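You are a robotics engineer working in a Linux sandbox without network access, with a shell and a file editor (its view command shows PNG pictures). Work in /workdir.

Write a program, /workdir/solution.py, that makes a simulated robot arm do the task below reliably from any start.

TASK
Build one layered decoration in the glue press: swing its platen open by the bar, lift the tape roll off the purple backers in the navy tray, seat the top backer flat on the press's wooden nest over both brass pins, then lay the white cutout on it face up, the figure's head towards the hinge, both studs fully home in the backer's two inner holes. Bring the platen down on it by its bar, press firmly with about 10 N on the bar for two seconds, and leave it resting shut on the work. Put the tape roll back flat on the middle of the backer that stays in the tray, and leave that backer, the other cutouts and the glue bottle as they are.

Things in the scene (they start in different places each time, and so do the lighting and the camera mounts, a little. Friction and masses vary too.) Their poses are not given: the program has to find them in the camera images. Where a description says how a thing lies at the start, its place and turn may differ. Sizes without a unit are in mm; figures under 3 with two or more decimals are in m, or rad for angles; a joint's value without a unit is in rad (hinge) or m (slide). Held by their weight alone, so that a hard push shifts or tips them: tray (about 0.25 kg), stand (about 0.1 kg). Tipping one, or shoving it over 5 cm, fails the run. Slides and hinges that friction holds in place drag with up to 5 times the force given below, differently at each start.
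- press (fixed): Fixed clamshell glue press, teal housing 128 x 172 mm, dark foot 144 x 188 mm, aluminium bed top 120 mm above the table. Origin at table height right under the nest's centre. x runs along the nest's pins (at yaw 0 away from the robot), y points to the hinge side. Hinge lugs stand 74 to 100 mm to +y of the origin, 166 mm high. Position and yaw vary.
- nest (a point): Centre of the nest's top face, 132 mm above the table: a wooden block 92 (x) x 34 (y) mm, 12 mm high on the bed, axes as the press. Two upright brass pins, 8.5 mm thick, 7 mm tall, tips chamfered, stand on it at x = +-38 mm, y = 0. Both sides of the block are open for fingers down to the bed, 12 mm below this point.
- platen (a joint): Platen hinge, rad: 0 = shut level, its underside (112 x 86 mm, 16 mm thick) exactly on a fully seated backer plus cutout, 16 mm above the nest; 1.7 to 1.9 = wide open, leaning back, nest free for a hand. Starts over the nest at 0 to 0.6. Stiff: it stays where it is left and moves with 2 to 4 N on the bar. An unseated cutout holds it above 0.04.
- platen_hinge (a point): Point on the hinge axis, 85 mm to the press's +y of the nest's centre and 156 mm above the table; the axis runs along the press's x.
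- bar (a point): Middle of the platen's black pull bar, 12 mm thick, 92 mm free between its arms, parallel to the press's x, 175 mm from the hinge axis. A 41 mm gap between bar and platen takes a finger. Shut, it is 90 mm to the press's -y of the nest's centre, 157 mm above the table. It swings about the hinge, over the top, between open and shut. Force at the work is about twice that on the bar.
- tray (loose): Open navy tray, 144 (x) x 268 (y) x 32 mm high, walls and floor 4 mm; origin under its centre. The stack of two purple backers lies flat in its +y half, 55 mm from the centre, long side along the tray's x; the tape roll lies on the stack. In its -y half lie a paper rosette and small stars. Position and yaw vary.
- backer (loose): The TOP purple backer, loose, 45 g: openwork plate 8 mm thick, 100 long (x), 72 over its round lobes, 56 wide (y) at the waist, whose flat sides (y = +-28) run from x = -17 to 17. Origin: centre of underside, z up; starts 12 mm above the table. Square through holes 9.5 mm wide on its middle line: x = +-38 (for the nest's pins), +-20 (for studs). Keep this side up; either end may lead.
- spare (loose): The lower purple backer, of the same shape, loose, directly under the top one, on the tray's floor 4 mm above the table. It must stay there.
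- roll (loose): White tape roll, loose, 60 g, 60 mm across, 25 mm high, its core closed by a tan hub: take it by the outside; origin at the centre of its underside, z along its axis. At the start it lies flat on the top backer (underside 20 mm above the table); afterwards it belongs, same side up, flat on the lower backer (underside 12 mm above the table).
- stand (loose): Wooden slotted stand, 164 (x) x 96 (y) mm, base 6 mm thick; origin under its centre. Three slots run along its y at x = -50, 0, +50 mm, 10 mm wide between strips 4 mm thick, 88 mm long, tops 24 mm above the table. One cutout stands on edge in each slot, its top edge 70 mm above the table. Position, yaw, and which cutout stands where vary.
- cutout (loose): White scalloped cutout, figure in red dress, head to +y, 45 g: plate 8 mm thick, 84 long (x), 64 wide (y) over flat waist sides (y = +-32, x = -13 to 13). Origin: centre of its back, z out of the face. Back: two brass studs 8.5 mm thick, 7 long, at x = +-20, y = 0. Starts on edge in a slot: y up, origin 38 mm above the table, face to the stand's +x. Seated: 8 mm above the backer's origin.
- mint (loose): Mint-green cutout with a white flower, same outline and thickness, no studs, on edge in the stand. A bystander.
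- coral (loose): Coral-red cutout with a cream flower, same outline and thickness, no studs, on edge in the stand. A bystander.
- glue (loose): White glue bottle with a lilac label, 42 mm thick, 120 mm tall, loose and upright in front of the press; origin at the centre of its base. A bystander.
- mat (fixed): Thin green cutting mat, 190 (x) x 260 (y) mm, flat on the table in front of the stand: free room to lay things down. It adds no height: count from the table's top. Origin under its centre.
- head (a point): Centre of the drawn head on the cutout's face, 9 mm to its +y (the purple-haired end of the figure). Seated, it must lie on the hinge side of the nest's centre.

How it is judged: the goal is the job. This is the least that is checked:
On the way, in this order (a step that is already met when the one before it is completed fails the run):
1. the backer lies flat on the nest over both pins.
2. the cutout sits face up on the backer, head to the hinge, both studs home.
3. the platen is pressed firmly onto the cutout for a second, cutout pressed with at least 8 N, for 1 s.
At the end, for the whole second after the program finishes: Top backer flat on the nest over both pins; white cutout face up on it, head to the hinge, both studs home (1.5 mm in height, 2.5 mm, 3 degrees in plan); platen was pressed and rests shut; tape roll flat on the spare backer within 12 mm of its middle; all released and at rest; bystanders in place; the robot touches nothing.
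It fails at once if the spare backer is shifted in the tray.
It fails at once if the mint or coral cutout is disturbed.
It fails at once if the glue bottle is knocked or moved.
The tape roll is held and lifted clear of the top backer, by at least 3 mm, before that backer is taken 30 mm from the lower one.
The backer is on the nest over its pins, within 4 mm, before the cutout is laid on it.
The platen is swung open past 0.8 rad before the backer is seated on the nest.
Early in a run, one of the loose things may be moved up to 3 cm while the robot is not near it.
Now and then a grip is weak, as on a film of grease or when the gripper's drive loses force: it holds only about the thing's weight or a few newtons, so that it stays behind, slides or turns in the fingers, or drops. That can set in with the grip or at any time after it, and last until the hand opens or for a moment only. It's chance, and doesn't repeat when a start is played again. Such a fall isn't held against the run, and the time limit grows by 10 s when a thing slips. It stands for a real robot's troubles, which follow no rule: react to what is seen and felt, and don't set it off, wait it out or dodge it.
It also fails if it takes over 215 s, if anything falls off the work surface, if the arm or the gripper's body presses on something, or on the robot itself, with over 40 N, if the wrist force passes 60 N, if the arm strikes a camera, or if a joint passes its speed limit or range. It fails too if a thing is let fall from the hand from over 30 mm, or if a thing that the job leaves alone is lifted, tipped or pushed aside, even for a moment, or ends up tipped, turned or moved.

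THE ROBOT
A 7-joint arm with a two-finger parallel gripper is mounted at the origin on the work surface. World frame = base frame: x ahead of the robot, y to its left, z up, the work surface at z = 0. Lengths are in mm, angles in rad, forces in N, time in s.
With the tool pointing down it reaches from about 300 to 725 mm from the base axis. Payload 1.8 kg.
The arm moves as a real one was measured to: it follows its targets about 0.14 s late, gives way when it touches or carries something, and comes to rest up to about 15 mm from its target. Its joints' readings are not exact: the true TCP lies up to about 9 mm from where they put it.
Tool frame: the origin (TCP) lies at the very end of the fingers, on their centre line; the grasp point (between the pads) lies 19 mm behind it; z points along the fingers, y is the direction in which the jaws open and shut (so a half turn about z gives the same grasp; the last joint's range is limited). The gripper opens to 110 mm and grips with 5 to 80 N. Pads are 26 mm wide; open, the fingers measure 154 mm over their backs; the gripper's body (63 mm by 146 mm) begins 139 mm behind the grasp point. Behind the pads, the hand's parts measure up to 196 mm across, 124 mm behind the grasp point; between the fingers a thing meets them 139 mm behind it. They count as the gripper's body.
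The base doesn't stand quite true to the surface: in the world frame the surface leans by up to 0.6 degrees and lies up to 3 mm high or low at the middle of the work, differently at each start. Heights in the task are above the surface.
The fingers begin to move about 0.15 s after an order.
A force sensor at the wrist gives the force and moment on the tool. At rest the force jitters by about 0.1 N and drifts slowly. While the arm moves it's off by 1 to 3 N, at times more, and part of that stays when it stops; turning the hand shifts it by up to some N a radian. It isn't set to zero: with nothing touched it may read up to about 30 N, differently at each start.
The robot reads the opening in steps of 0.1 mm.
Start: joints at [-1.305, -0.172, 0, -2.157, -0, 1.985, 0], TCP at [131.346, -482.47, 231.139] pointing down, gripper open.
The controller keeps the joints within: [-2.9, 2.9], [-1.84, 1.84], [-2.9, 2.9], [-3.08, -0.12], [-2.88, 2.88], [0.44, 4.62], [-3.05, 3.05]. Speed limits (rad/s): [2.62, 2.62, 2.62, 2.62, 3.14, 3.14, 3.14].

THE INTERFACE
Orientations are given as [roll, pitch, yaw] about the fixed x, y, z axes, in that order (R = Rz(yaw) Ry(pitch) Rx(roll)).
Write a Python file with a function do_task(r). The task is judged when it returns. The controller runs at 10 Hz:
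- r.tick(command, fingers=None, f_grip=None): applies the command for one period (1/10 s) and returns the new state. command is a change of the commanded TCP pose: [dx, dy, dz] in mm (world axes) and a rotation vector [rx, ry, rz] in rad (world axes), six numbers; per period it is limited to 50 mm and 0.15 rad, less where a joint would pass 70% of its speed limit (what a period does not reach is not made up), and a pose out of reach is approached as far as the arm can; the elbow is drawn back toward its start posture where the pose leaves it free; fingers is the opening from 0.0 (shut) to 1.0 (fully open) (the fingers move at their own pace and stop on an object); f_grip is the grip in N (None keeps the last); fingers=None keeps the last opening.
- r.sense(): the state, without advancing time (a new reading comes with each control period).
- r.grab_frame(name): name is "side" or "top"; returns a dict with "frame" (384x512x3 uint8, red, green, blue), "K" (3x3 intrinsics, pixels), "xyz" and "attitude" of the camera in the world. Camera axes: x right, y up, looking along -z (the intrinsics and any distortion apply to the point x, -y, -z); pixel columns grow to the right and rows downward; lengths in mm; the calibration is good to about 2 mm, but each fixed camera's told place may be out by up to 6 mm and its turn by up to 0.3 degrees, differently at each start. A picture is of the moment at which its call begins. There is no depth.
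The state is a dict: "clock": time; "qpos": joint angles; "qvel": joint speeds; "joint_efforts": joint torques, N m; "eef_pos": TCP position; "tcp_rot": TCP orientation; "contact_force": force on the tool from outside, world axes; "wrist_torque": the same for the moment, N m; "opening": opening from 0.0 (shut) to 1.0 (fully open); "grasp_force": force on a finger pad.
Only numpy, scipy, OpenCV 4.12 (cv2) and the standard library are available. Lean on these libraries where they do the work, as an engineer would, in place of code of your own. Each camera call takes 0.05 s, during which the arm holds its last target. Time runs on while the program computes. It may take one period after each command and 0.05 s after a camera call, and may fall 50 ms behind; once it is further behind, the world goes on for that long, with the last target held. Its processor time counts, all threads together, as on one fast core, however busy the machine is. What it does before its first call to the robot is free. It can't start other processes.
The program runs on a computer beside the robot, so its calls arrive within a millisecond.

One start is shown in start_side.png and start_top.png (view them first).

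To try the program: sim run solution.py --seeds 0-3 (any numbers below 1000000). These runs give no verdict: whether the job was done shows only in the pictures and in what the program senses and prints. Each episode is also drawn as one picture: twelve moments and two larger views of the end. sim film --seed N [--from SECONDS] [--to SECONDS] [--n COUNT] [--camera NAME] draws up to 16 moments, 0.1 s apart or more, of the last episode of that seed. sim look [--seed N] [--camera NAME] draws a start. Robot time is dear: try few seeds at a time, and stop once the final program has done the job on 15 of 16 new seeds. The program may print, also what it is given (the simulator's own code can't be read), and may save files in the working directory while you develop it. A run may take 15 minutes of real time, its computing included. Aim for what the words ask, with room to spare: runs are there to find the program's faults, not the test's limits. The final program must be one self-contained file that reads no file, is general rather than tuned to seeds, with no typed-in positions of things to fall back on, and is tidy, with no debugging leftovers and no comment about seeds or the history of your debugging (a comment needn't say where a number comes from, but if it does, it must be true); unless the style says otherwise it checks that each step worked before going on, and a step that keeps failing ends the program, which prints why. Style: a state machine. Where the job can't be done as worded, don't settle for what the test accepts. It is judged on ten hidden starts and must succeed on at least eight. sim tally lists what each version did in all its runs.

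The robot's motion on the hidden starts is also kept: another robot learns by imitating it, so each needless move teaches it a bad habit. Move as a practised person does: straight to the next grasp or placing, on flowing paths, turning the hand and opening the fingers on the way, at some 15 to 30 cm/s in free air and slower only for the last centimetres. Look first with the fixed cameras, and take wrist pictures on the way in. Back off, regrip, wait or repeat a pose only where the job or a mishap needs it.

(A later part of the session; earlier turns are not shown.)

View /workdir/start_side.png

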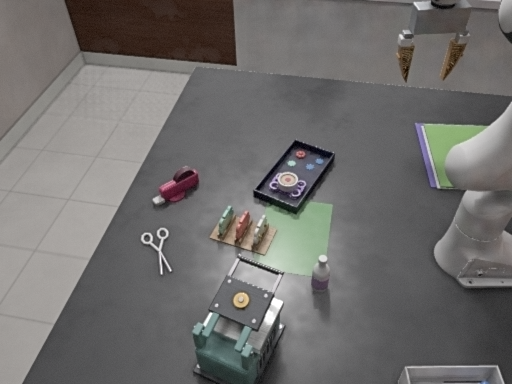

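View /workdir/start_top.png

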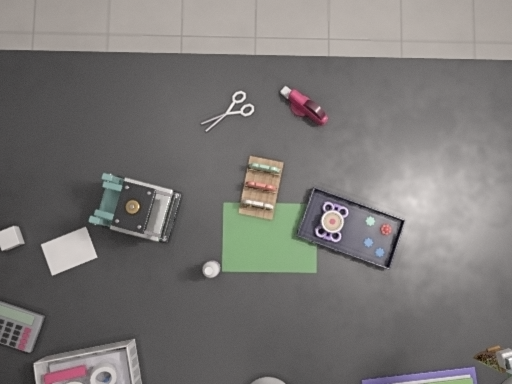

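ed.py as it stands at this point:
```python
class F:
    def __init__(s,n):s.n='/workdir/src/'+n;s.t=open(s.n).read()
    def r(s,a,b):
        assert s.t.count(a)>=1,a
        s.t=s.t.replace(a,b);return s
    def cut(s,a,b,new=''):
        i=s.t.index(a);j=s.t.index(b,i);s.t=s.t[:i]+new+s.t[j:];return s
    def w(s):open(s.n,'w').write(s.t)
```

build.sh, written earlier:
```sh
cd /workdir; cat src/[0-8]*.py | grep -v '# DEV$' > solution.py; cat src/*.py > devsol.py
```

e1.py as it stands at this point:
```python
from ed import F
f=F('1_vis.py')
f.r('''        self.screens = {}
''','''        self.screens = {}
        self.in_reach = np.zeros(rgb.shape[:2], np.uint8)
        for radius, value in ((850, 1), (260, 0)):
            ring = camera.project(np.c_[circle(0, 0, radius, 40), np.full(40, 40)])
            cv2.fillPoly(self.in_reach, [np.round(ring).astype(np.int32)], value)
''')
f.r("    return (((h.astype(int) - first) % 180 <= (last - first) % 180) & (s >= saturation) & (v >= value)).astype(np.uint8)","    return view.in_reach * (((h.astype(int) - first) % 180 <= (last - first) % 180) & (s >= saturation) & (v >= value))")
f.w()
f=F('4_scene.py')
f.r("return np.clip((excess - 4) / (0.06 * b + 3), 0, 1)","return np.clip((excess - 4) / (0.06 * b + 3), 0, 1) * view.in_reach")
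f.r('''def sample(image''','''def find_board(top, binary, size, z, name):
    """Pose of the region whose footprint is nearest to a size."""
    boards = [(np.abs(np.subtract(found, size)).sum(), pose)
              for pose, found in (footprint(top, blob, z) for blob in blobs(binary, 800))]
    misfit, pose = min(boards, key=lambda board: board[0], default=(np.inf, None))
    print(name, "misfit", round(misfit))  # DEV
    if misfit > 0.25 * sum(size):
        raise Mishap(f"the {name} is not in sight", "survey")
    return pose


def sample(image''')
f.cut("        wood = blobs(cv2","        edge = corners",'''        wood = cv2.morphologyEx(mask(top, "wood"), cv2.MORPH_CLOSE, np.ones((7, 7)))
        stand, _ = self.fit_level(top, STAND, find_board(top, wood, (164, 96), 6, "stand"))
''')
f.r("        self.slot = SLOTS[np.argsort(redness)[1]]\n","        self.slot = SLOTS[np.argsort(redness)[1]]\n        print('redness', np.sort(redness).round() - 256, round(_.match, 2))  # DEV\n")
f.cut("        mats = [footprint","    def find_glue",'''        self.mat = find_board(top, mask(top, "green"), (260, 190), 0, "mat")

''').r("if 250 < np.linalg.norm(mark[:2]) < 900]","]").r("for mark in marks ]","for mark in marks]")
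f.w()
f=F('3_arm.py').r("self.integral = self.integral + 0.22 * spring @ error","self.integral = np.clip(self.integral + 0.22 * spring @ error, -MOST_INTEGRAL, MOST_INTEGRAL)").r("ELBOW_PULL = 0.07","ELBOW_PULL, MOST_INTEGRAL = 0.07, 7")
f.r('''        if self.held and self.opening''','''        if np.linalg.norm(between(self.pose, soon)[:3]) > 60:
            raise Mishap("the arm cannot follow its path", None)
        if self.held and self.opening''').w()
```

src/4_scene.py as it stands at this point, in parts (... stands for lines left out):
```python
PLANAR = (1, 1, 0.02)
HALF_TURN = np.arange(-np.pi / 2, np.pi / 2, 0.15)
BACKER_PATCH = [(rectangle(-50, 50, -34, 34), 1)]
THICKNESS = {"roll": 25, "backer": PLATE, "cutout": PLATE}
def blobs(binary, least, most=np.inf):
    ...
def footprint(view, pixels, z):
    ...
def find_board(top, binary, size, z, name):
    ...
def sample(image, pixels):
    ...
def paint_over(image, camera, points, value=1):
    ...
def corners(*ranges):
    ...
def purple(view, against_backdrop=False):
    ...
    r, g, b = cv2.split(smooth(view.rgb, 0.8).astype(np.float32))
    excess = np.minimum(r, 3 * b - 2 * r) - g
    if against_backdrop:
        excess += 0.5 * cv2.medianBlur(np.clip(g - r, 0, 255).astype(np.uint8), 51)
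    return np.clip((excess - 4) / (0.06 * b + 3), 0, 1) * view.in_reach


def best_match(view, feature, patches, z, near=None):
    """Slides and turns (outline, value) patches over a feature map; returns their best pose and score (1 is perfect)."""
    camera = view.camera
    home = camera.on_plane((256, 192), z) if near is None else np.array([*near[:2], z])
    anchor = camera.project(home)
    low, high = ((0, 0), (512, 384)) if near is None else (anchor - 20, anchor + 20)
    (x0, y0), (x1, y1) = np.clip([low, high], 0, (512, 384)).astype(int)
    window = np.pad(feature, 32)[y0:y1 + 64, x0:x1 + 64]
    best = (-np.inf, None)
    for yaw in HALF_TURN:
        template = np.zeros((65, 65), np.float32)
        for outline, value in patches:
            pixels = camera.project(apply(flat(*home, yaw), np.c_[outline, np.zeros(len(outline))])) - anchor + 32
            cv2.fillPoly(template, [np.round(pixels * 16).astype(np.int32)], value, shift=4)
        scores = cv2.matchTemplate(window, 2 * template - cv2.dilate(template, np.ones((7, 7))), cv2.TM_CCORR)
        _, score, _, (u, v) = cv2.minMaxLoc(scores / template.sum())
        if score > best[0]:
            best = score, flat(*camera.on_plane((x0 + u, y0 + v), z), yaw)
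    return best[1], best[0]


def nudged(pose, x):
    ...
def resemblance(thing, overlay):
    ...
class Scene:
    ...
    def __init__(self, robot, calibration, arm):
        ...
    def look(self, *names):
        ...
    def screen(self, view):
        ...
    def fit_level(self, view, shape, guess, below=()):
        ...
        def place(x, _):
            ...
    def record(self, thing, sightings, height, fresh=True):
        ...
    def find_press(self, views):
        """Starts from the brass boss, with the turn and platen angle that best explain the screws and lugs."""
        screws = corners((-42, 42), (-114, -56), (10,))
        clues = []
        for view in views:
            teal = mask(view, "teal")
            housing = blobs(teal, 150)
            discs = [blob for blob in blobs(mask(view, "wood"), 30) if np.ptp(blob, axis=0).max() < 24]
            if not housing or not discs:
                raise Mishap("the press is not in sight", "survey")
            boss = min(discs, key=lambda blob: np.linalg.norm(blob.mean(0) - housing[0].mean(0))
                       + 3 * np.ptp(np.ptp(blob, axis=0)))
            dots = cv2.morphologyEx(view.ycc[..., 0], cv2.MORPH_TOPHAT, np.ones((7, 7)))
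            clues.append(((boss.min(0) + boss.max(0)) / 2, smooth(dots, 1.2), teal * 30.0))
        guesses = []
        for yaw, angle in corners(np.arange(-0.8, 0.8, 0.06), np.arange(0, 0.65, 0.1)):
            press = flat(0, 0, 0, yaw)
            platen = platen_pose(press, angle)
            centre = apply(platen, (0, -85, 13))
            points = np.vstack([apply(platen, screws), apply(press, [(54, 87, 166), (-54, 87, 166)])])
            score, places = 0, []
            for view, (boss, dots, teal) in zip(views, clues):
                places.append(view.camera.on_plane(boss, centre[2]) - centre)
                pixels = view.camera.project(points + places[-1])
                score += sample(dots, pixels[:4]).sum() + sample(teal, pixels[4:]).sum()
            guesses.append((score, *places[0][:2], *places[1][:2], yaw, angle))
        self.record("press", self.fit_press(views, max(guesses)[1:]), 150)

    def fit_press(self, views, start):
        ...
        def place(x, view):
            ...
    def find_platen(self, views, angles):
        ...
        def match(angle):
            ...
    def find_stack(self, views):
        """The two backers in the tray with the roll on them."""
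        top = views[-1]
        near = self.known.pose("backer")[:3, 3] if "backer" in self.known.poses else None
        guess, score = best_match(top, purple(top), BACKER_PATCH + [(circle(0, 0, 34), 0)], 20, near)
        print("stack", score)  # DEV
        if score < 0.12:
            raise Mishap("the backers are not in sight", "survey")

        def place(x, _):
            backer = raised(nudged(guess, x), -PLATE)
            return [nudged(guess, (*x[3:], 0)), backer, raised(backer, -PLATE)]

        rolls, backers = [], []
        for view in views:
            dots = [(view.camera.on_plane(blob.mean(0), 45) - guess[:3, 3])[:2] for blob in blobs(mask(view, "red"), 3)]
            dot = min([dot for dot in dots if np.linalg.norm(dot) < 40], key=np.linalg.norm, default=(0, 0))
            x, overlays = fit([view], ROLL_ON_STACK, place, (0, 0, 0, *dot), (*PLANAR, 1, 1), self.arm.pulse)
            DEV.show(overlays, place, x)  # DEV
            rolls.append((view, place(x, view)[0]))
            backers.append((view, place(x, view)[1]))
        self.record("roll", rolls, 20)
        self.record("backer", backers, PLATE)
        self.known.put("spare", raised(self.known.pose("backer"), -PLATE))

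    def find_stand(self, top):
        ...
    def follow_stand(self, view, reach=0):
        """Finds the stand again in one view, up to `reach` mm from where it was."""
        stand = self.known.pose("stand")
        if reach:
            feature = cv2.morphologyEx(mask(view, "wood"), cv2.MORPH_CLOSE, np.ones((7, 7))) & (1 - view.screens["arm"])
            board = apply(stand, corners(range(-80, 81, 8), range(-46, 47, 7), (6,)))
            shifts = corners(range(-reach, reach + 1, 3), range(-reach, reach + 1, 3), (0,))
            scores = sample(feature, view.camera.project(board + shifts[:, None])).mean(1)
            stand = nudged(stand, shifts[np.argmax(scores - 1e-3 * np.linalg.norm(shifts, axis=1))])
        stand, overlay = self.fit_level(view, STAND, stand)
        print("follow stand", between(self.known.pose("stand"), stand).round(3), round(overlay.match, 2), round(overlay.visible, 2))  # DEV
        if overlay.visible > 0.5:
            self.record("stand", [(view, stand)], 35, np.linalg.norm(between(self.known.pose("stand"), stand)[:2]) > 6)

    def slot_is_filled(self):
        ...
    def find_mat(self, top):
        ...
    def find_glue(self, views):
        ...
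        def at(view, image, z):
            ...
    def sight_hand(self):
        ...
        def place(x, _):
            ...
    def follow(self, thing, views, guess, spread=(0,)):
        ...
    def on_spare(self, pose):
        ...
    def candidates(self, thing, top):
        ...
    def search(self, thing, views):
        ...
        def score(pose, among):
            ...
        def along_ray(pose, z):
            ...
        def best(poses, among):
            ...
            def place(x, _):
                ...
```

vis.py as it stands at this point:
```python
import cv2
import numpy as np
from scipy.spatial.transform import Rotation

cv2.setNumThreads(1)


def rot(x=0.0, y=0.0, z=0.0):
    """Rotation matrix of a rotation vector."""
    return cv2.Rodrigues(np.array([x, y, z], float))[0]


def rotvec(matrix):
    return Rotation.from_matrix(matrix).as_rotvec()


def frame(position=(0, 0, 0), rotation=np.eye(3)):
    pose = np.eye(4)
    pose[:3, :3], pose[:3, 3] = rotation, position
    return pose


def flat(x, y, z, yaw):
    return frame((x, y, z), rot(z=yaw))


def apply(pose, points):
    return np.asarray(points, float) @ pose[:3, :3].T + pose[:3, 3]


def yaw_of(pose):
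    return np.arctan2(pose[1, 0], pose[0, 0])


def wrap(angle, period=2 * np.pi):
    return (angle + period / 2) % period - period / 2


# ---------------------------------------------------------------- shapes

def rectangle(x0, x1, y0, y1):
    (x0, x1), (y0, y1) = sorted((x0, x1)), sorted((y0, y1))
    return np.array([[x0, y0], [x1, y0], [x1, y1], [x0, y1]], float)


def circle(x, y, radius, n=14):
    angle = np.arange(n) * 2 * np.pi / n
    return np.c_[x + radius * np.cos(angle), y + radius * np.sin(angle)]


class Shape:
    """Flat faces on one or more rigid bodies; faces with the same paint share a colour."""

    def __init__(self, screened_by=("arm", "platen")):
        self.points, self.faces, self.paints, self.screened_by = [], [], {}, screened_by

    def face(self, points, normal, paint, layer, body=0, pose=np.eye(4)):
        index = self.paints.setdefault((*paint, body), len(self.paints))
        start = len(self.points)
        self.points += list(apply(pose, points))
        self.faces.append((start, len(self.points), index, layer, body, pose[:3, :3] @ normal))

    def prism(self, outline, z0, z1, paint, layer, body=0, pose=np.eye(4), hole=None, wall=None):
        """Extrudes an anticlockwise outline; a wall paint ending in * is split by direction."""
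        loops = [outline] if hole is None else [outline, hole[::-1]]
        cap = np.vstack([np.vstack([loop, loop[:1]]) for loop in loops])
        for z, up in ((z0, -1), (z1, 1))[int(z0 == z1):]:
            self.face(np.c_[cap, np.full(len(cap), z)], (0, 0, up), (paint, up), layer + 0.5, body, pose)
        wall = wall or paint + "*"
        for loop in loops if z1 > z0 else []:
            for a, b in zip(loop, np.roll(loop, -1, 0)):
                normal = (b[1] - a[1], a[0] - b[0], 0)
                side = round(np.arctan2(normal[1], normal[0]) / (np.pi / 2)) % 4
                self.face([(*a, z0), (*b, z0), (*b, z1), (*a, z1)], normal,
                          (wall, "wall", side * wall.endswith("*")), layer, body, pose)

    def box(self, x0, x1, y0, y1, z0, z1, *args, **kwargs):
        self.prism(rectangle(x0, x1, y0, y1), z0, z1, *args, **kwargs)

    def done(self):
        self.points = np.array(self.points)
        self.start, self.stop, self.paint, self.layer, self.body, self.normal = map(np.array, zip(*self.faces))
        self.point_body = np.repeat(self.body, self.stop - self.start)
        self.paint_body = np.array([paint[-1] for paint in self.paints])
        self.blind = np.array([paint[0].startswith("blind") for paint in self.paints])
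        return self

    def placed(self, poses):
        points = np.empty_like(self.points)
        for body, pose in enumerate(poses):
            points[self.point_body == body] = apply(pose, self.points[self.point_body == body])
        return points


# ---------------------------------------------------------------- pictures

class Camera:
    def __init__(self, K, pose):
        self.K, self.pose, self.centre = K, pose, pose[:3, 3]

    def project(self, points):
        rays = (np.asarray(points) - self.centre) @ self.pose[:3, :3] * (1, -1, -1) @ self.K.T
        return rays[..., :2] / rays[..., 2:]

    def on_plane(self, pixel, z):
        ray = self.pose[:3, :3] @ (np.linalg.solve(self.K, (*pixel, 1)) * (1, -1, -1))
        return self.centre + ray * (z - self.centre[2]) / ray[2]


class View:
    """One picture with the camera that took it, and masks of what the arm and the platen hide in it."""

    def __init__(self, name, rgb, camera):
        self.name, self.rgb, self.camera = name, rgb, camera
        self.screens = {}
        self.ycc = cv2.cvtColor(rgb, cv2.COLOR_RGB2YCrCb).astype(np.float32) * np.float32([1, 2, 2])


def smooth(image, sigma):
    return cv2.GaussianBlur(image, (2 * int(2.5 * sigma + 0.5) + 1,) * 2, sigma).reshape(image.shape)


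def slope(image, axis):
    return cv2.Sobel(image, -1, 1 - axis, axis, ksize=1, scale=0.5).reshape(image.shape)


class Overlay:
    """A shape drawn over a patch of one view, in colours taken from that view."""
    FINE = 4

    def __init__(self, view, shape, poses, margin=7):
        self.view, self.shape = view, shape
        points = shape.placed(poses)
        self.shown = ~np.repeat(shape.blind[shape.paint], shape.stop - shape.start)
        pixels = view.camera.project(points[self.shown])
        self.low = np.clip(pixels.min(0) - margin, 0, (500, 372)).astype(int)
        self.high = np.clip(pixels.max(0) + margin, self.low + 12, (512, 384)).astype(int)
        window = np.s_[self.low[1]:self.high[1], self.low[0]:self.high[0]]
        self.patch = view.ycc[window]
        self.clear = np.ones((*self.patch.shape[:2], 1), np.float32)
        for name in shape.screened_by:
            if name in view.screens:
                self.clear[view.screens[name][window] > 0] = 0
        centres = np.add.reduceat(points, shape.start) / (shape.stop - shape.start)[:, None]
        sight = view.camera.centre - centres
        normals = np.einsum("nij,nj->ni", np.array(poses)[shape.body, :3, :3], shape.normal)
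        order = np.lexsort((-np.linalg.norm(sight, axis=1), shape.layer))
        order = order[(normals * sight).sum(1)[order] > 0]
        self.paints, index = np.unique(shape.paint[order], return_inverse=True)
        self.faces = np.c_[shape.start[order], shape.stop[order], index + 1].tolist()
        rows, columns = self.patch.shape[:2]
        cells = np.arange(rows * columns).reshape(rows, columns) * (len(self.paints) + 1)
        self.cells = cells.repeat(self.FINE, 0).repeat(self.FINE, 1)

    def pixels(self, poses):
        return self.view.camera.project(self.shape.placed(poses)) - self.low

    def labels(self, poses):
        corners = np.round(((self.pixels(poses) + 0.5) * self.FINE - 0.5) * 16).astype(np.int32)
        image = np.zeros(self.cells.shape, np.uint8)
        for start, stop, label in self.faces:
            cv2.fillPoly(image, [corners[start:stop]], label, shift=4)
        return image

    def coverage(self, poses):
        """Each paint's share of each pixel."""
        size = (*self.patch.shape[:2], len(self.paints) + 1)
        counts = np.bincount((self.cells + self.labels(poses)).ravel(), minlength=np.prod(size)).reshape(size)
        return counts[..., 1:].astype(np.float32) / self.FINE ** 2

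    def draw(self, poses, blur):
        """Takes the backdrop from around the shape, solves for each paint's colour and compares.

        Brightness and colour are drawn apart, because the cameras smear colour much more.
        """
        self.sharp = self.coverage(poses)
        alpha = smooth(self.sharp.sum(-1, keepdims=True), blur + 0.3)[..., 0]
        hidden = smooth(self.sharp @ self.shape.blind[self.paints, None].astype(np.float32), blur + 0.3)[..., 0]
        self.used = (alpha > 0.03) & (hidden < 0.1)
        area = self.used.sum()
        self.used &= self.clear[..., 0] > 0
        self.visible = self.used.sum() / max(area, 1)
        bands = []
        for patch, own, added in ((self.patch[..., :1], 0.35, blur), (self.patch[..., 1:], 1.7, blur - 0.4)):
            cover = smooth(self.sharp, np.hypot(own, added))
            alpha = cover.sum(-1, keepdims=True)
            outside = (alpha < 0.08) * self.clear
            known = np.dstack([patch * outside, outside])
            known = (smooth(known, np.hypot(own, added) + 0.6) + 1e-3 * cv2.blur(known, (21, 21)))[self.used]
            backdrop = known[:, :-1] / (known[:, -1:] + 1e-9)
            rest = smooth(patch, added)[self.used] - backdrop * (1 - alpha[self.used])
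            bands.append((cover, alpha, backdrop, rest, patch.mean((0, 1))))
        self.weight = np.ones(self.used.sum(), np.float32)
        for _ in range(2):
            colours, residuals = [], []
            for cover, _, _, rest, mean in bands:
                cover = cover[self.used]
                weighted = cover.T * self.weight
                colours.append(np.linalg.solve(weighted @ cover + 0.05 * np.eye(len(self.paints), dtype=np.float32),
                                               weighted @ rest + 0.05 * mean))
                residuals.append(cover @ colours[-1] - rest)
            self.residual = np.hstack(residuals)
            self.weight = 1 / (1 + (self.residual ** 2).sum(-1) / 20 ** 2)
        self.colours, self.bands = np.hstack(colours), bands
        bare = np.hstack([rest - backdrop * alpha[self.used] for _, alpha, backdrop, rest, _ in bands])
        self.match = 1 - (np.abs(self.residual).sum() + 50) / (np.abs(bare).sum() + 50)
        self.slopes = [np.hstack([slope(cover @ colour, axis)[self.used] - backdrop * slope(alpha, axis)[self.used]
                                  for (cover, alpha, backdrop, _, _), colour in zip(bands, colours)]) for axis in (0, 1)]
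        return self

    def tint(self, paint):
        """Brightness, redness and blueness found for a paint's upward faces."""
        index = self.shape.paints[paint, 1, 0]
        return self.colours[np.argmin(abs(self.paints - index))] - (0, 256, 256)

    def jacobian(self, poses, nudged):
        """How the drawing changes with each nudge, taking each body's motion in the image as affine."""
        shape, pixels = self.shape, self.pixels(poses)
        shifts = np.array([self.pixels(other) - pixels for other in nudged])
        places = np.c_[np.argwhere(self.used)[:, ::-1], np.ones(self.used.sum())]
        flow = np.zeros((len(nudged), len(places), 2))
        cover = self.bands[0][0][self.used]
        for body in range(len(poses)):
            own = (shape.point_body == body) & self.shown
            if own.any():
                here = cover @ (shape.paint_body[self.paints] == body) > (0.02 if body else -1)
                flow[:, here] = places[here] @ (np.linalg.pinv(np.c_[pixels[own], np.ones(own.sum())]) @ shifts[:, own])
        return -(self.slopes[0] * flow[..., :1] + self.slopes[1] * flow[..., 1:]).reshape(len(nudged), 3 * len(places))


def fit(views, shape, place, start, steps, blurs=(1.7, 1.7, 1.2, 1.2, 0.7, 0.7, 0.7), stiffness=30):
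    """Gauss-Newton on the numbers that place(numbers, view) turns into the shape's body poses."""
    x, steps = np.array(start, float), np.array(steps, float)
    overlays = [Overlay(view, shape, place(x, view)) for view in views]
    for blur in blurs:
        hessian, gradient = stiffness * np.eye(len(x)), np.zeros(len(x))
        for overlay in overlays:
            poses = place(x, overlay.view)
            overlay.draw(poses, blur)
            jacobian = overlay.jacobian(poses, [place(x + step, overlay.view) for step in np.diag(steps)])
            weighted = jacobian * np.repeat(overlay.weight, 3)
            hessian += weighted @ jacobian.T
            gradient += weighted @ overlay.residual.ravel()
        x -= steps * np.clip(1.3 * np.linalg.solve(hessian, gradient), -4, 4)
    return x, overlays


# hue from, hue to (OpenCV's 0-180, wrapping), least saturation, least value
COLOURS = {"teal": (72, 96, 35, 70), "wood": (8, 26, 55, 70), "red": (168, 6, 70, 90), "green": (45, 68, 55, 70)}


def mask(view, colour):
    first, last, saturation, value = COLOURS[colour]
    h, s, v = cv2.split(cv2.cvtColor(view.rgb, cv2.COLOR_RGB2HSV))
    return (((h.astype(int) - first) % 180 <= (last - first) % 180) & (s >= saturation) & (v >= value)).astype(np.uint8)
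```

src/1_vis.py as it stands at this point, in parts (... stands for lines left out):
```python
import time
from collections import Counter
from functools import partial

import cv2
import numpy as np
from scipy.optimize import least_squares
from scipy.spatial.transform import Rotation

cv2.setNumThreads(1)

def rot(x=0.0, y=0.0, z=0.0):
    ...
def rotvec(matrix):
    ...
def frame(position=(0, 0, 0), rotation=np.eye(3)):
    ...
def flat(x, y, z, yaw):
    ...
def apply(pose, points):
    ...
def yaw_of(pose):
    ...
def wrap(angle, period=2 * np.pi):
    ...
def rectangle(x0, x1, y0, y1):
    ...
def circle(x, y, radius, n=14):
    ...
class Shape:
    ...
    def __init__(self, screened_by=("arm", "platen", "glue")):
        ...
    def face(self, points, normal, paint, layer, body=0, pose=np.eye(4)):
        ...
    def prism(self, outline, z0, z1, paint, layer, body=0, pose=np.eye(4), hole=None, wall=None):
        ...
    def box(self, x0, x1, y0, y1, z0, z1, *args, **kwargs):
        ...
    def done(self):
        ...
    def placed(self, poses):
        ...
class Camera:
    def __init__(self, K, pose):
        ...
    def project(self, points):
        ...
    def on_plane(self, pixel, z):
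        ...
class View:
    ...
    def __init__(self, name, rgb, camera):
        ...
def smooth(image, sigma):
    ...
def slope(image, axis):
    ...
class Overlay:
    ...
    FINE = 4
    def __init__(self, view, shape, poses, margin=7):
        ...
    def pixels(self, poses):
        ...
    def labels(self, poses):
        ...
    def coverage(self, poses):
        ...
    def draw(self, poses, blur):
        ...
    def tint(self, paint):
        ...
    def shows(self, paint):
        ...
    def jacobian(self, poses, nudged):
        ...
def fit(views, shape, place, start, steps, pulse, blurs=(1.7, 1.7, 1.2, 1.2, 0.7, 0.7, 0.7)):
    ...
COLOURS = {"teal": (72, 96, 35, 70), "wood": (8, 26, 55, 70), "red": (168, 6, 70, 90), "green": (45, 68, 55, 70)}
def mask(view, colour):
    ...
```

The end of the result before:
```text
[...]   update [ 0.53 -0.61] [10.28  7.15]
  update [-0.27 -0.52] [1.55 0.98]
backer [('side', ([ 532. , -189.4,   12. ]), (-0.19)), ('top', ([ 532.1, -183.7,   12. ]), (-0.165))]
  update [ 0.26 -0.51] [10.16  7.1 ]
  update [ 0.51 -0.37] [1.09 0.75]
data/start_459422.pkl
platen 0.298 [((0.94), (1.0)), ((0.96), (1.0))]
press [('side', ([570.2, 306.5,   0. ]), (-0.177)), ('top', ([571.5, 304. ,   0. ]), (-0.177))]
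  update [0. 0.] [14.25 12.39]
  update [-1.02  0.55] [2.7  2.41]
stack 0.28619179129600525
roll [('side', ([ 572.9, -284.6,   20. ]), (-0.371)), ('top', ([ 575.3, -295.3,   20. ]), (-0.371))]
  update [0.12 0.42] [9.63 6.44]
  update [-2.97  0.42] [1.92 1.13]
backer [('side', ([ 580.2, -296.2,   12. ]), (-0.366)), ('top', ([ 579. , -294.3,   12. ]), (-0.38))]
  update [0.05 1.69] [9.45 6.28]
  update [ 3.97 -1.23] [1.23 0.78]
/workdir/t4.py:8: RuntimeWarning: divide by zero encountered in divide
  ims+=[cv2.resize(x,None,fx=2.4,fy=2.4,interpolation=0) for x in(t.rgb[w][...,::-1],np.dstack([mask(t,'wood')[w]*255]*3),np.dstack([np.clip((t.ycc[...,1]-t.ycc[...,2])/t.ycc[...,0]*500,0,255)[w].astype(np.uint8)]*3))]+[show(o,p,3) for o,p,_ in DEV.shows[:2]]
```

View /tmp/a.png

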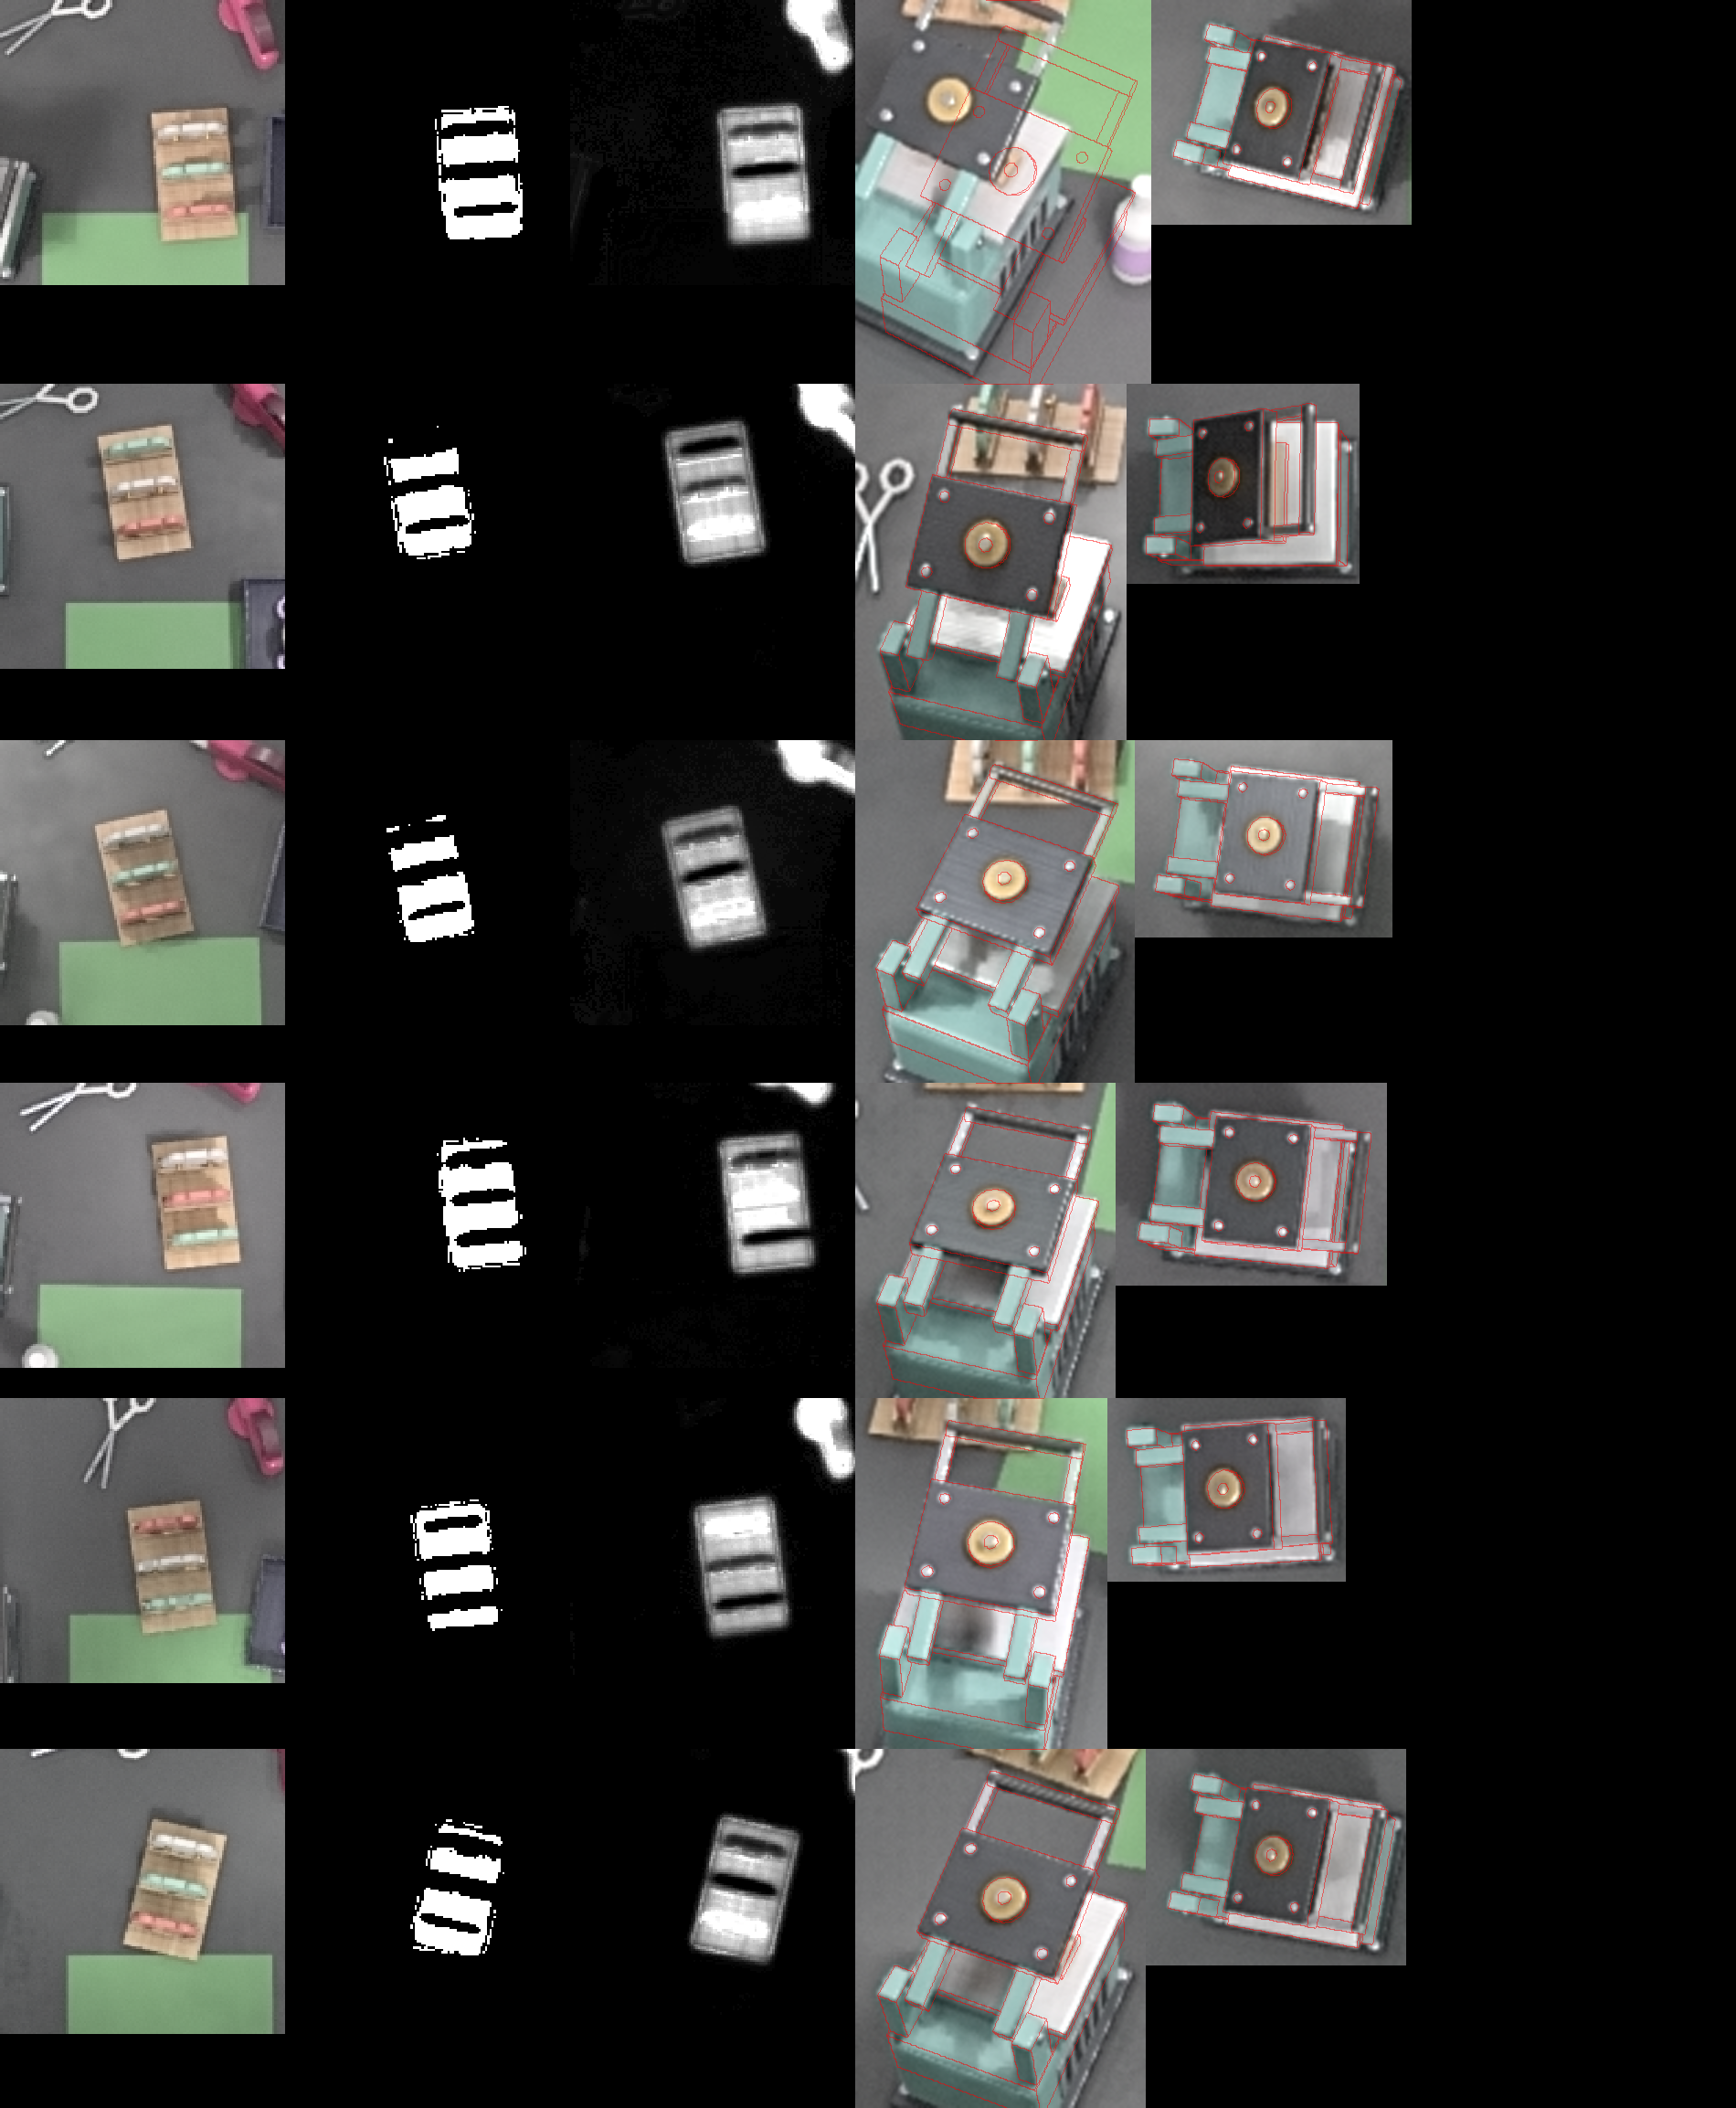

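```bash
cd /workdir && cat > e1.py <<'E'
from ed import F
f=F('4_scene.py')
f.r('''def best_match''','''def wooden(view):
    """Mask of what is warm in colour, with narrow gaps closed."""
    brightness, redness, blueness = cv2.split(view.ycc - np.float32([0, 256, 256]))
    warm = view.in_reach * ((redness - blueness > 0.17 * brightness + 3) & (blueness < -8) & (redness > 2))
    return cv2.morphologyEx(warm, cv2.MORPH_CLOSE, np.ones((9, 9)))


def best_match''')
f.r('''        wood = cv2.morphologyEx(mask(top, "wood"), cv2.MORPH_CLOSE, np.ones((7, 7)))
''','').r("find_board(top, wood, (164","find_board(top, wooden(top), (164")
f.r('''cv2.morphologyEx(mask(view, "wood"), cv2.MORPH_CLOSE, np.ones((7, 7))) & (1''','wooden(view) & (1')
f.r('mask(view, "wood"), 30)','mask(view, "brass"), 30)')
f.cut("            housing = blobs(teal","        guesses = []",'''            discs = [blob for blob in blobs(mask(view, "brass"), 30) if np.ptp(blob, axis=0).max() < 24]
            if not discs:
                raise Mishap("the press is not in sight", "survey")
            dots = cv2.morphologyEx(view.ycc[..., 0], cv2.MORPH_TOPHAT, np.ones((7, 7)))
            clues.append(([(disc.min(0) + disc.max(0)) / 2 for disc in discs], smooth(dots, 1.2), teal * 30.0))
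''')
f.cut("            score, places = 0, []","        self.record(\"press\"",'''            options = []
            for view, (discs, dots, teal) in zip(views, clues):
                places = np.array([view.camera.on_plane(disc, centre[2]) - centre for disc in discs])
                pixels = view.camera.project(points + places[:, None])
                options.append(zip(sample(dots, pixels[:, :4]).sum(1) + sample(teal, pixels[:, 4:]).sum(1), places))
            guesses += [(a_score + b_score - 5 * max(np.linalg.norm(a - b) - 25, 0), *a[:2], *b[:2], yaw, angle)
                        for (a_score, a), (b_score, b) in product(*options)]
''')
f.cut("        rolls, backers = [], []",'        self.record("roll", rolls','''        rolls, backers, x = [], [], np.zeros(5)
        for view in views[::-1]:
            dots = [(view.camera.on_plane(blob.mean(0), 45) - guess[:3, 3])[:2] for blob in blobs(mask(view, "red"), 3)]
            dot = min([dot for dot in dots if np.linalg.norm(dot) < 45], key=np.linalg.norm, default=x[3:])
            x = np.r_[x[:2] + (dot - x[3:]) * (view is not top), x[2], dot]
            for _ in range(1 + (view is top)):
                x, overlays = fit([view], ROLL_ON_STACK, place, x, (*PLANAR, 1, 1), self.arm.pulse)
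            DEV.show(overlays, place, x)  # DEV
            rolls.append((view, place(x, view)[0]))
            backers.append((view, place(x, view)[1]))
''')
f.w()
F('1_vis.py').r('"wood": (8','"brass": (8').r("from functools import partial\n","from functools import partial\nfrom itertools import product\n").w()
E
python3 e1.py; sh build.sh; sed -i "s/'|upd',np.abs(\(.*\)).max())/'|upd',np.abs(\1).max(1)[[1,3,5]],'%.2f'%T)/; s/j.survey();/T=time.process_time();j.survey();T=time.process_time()-T;/" sv.py; python3 sv.py | sed 's/|lay.*|upd/|upd/'
```

View /tmp/a.png

```text
129902 pl 0.41 [0.95, 1.0, 0.95, 1.0] |st 0.37 |mis 20 23 |red [-17.   9.  71.] 0.91 |gl [433. 119.] 3590.1 |upd [2.62 0.4  0.25] 1.42
615040 pl 0.496 [0.96, 1.0, 0.94, 1.0] |st 0.33 |mis 17 20 |red [-16.  13.  66.] 0.94 |gl [389. 216.] 4165.5 |upd [3.15 1.1  0.11] 1.29
326273 pl 0.016 [0.96, 1.0, 0.94, 1.0] |st 0.35 |mis 16 18 |red [-11.  12.  61.] 0.93 |gl [355. 157.] 5716.2 |upd [2.06 0.91 0.43] 1.28
878145 pl 0.241 [0.95, 1.0, 0.95, 1.0] |st 0.40 |mis 20 18 |red [-14.  11.  65.] 0.9 |gl [443. 144.] 5882.1 |upd [2.28 0.91 0.51] 1.14
845145 pl 0.475 [0.95, 1.0, 0.96, 1.0] |st 0.37 |mis 18 20 |red [-13.   9.  56.] 0.94 |gl [430. 129.] 3029.2 |upd [1.61 1.21 0.46] 1.52
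397920 pl 0.56 [0.97, 1.0, 0.95, 1.0] |st 0.34 |mis 18 21 |red [-18.   8.  65.] 0.92 |gl [404. 138.] 5206.7 |upd [0.4  0.86 0.36] 1.36
702212 pl 0.001 [0.94, 1.0, 0.97, 1.0] |st 0.28 |mis 12 28 |red [-7. 10. 62.] 0.93 |gl [412. 122.] 4210.9 |upd [1.84 0.93 0.46] 1.24
251046 pl 0.528 [0.95, 1.0, 0.95, 1.0] |st 0.36 |mis 17 19 |red [-18.   9.  69.] 0.88 |gl [421. 150.] 3772.8 |upd [1.62 0.67 0.19] 1.07
421146 pl 0.225 [0.96, 1.0, 0.94, 1.0] |st 0.44 |mis 16 18 |red [-6. 11. 65.] 0.9 |gl [422. 141.] 3319.3 |upd [3.   1.43 0.21] 1.05
424166 pl 0.248 [0.97, 1.0, 0.95, 1.0] |st 0.29 |mis 15 25 |red [-12.  11.  61.] 0.94 |gl [426. 201.] 2932.4 |upd [1.94 1.14 0.43] 0.98
427082 pl 0.596 [0.96, 1.0, 0.96, 1.0] |st 0.36 |mis 17 27 |red [-15.  14.  61.] 0.95 |gl [401. 165.] 1449.6 |upd [7.55 1.31 6.  ] 1.10
427473 pl 0.177 [0.95, 1.0, 0.95, 1.0] |st 0.34 |mis 14 20 |red [-13.   9.  53.] 0.91 |gl [428. 140.] 4182.3 |upd [2.6  1.67 0.59] 1.25
427586 pl 0.354 [0.95, 1.0, 0.96, 1.0] |st 0.39 |mis 15 27 |red [-14.   7.  70.] 0.94 |gl [419. 165.] 4942.6 |upd [0.71 1.42 0.39] 1.28
431188 pl 0.464 [0.95, 1.0, 0.96, 1.0] |st 0.41 |mis 13 19 |red [-17.   9.  64.] 0.9 |gl [393. 152.] 1556.0 |upd [1.1  0.5  0.17] 1.32
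432621 pl 0.141 [0.95, 1.0, 0.97, 1.0] |st 0.33 |mis 20 26 |red [-17.  10.  70.] 0.94 |gl [371. 184.] 4927.1 |upd [5.74 1.47 0.3 ] 1.29
434370 pl 0.41 [0.96, 1.0, 0.97, 1.0] |st 0.30 |mis 19 23 |red [-14.  14.  55.] 0.92 |gl [378. 154.] 787.02 |upd [4.02 0.08 0.34] 1.43
434913 pl 0.079 [0.94, 1.0, 0.97, 1.0] |st 0.31 |mis 19 30 |red [-17.  10.  70.] 0.92 |gl [439. 123.] 2668.2 |upd [6.33 0.55 0.33] 1.26
436931 pl 0.317 [0.95, 1.0, 0.93, 1.0] |st 0.38 |mis 15 20 |red [-12.  13.  64.] 0.91 |gl [373. 177.] 1242.8 |upd [4.84 0.75 0.27] 1.19
437353 pl 0.195 [0.96, 1.0, 0.94, 1.0] |st 0.42 |mis 16 16 |red [-17.  10.  64.] 0.91 |gl [388. 165.] 3445.2 |upd [1.85 0.8  0.13] 1.27
438332 pl 0.314 [0.95, 1.0, 0.96, 1.0] |st 0.34 |mis 15 16 |red [-12.  10.  64.] 0.91 |gl [406. 147.] 2958.1 |upd [4.11 1.43 0.79] 1.18
439077 pl 0.285 [0.94, 1.0, 0.96, 1.0] |st 0.32 |mis 12 24 |red [-15.   9.  54.] 0.94 |gl [395. 141.] 3319.2 |upd [1.79 0.58 0.42] 1.38
439643 pl 0.088 [0.95, 1.0, 0.95, 1.0] |st 0.35 |mis 15 23 |red [-22.   6.  69.] 0.9 |gl [366. 171.] 3463.2 |upd [1.84 0.33 0.21] 1.13
441605 pl 0.055 [0.95, 1.0, 0.96, 1.0] |st 0.28 |mis 14 14 |red [-15.   7.  62.] 0.9 |gl [419. 146.] 3826.6 |upd [1.76 1.39 0.2 ] 1.30
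447898 pl 0.273 [0.95, 1.0, 0.94, 1.0] |st 0.31 |mis 13 22 |red [-15.  12.  62.] 0.92 |gl [413. 137.] 2876.7 |upd [4.7  1.08 0.27] 1.10
451452 pl 0.139 [0.95, 1.0, 0.96, 1.0] |st 0.38 |mis 18 21 |red [-14.   9.  63.] 0.9 |gl [395. 122.] 1475.9 |upd [1.94 1.6  0.5 ] 1.11
454474 pl 0.061 [0.94, 1.0, 0.97, 1.0] |st 0.31 |mis 15 24 |red [-14.  12.  71.] 0.93 |gl [398. 176.] 3238.3 |upd [4.87 0.79 0.68] 1.19
455198 pl 0.43 [0.95, 1.0, 0.95, 1.0] |st 0.29 |mis 23 15 |red [-12.  13.  61.] 0.93 |gl [414. 149.] 5194.0 |upd [3.39 0.94 0.29] 1.10
459274 pl 0.343 [0.95, 1.0, 0.94, 1.0] |st 0.36 |mis 15 24 |red [-14.  11.  66.] 0.92 |gl [400. 126.] 2850.5 |upd [4.72 0.38 0.42] 1.26
459422 pl 0.298 [0.94, 1.0, 0.96, 1.0] |st 0.29 |mis 17 18 |red [-21.   5.  63.] 0.92 |gl [386. 208.] 4247.3 |upd [1.02 1.46 0.07] 1.16
459909 pl 0.36 [0.96, 1.0, 0.95, 1.0] |st 0.33 |mis 18 27 |red [-15.   9.  59.] 0.94 |gl [385. 108.] 2363.8 |upd [2.52 0.66 0.45] 1.34
464644 pl 0.071 [0.94, 1.0, 0.97, 1.0] |st 0.37 |mis 13 27 |red [-14.  11.  62.] 0.94 |gl [401. 163.] 3758.3 |upd [0.19 0.52 0.31] 1.20
465025 pl 0.48 [0.96, 1.0, 0.96, 1.0] |st 0.41 |mis 12 17 |red [-15.   7.  69.] 0.93 |gl [389. 116.] 4349.3 |upd [2.33 1.29 0.29] 1.68
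```

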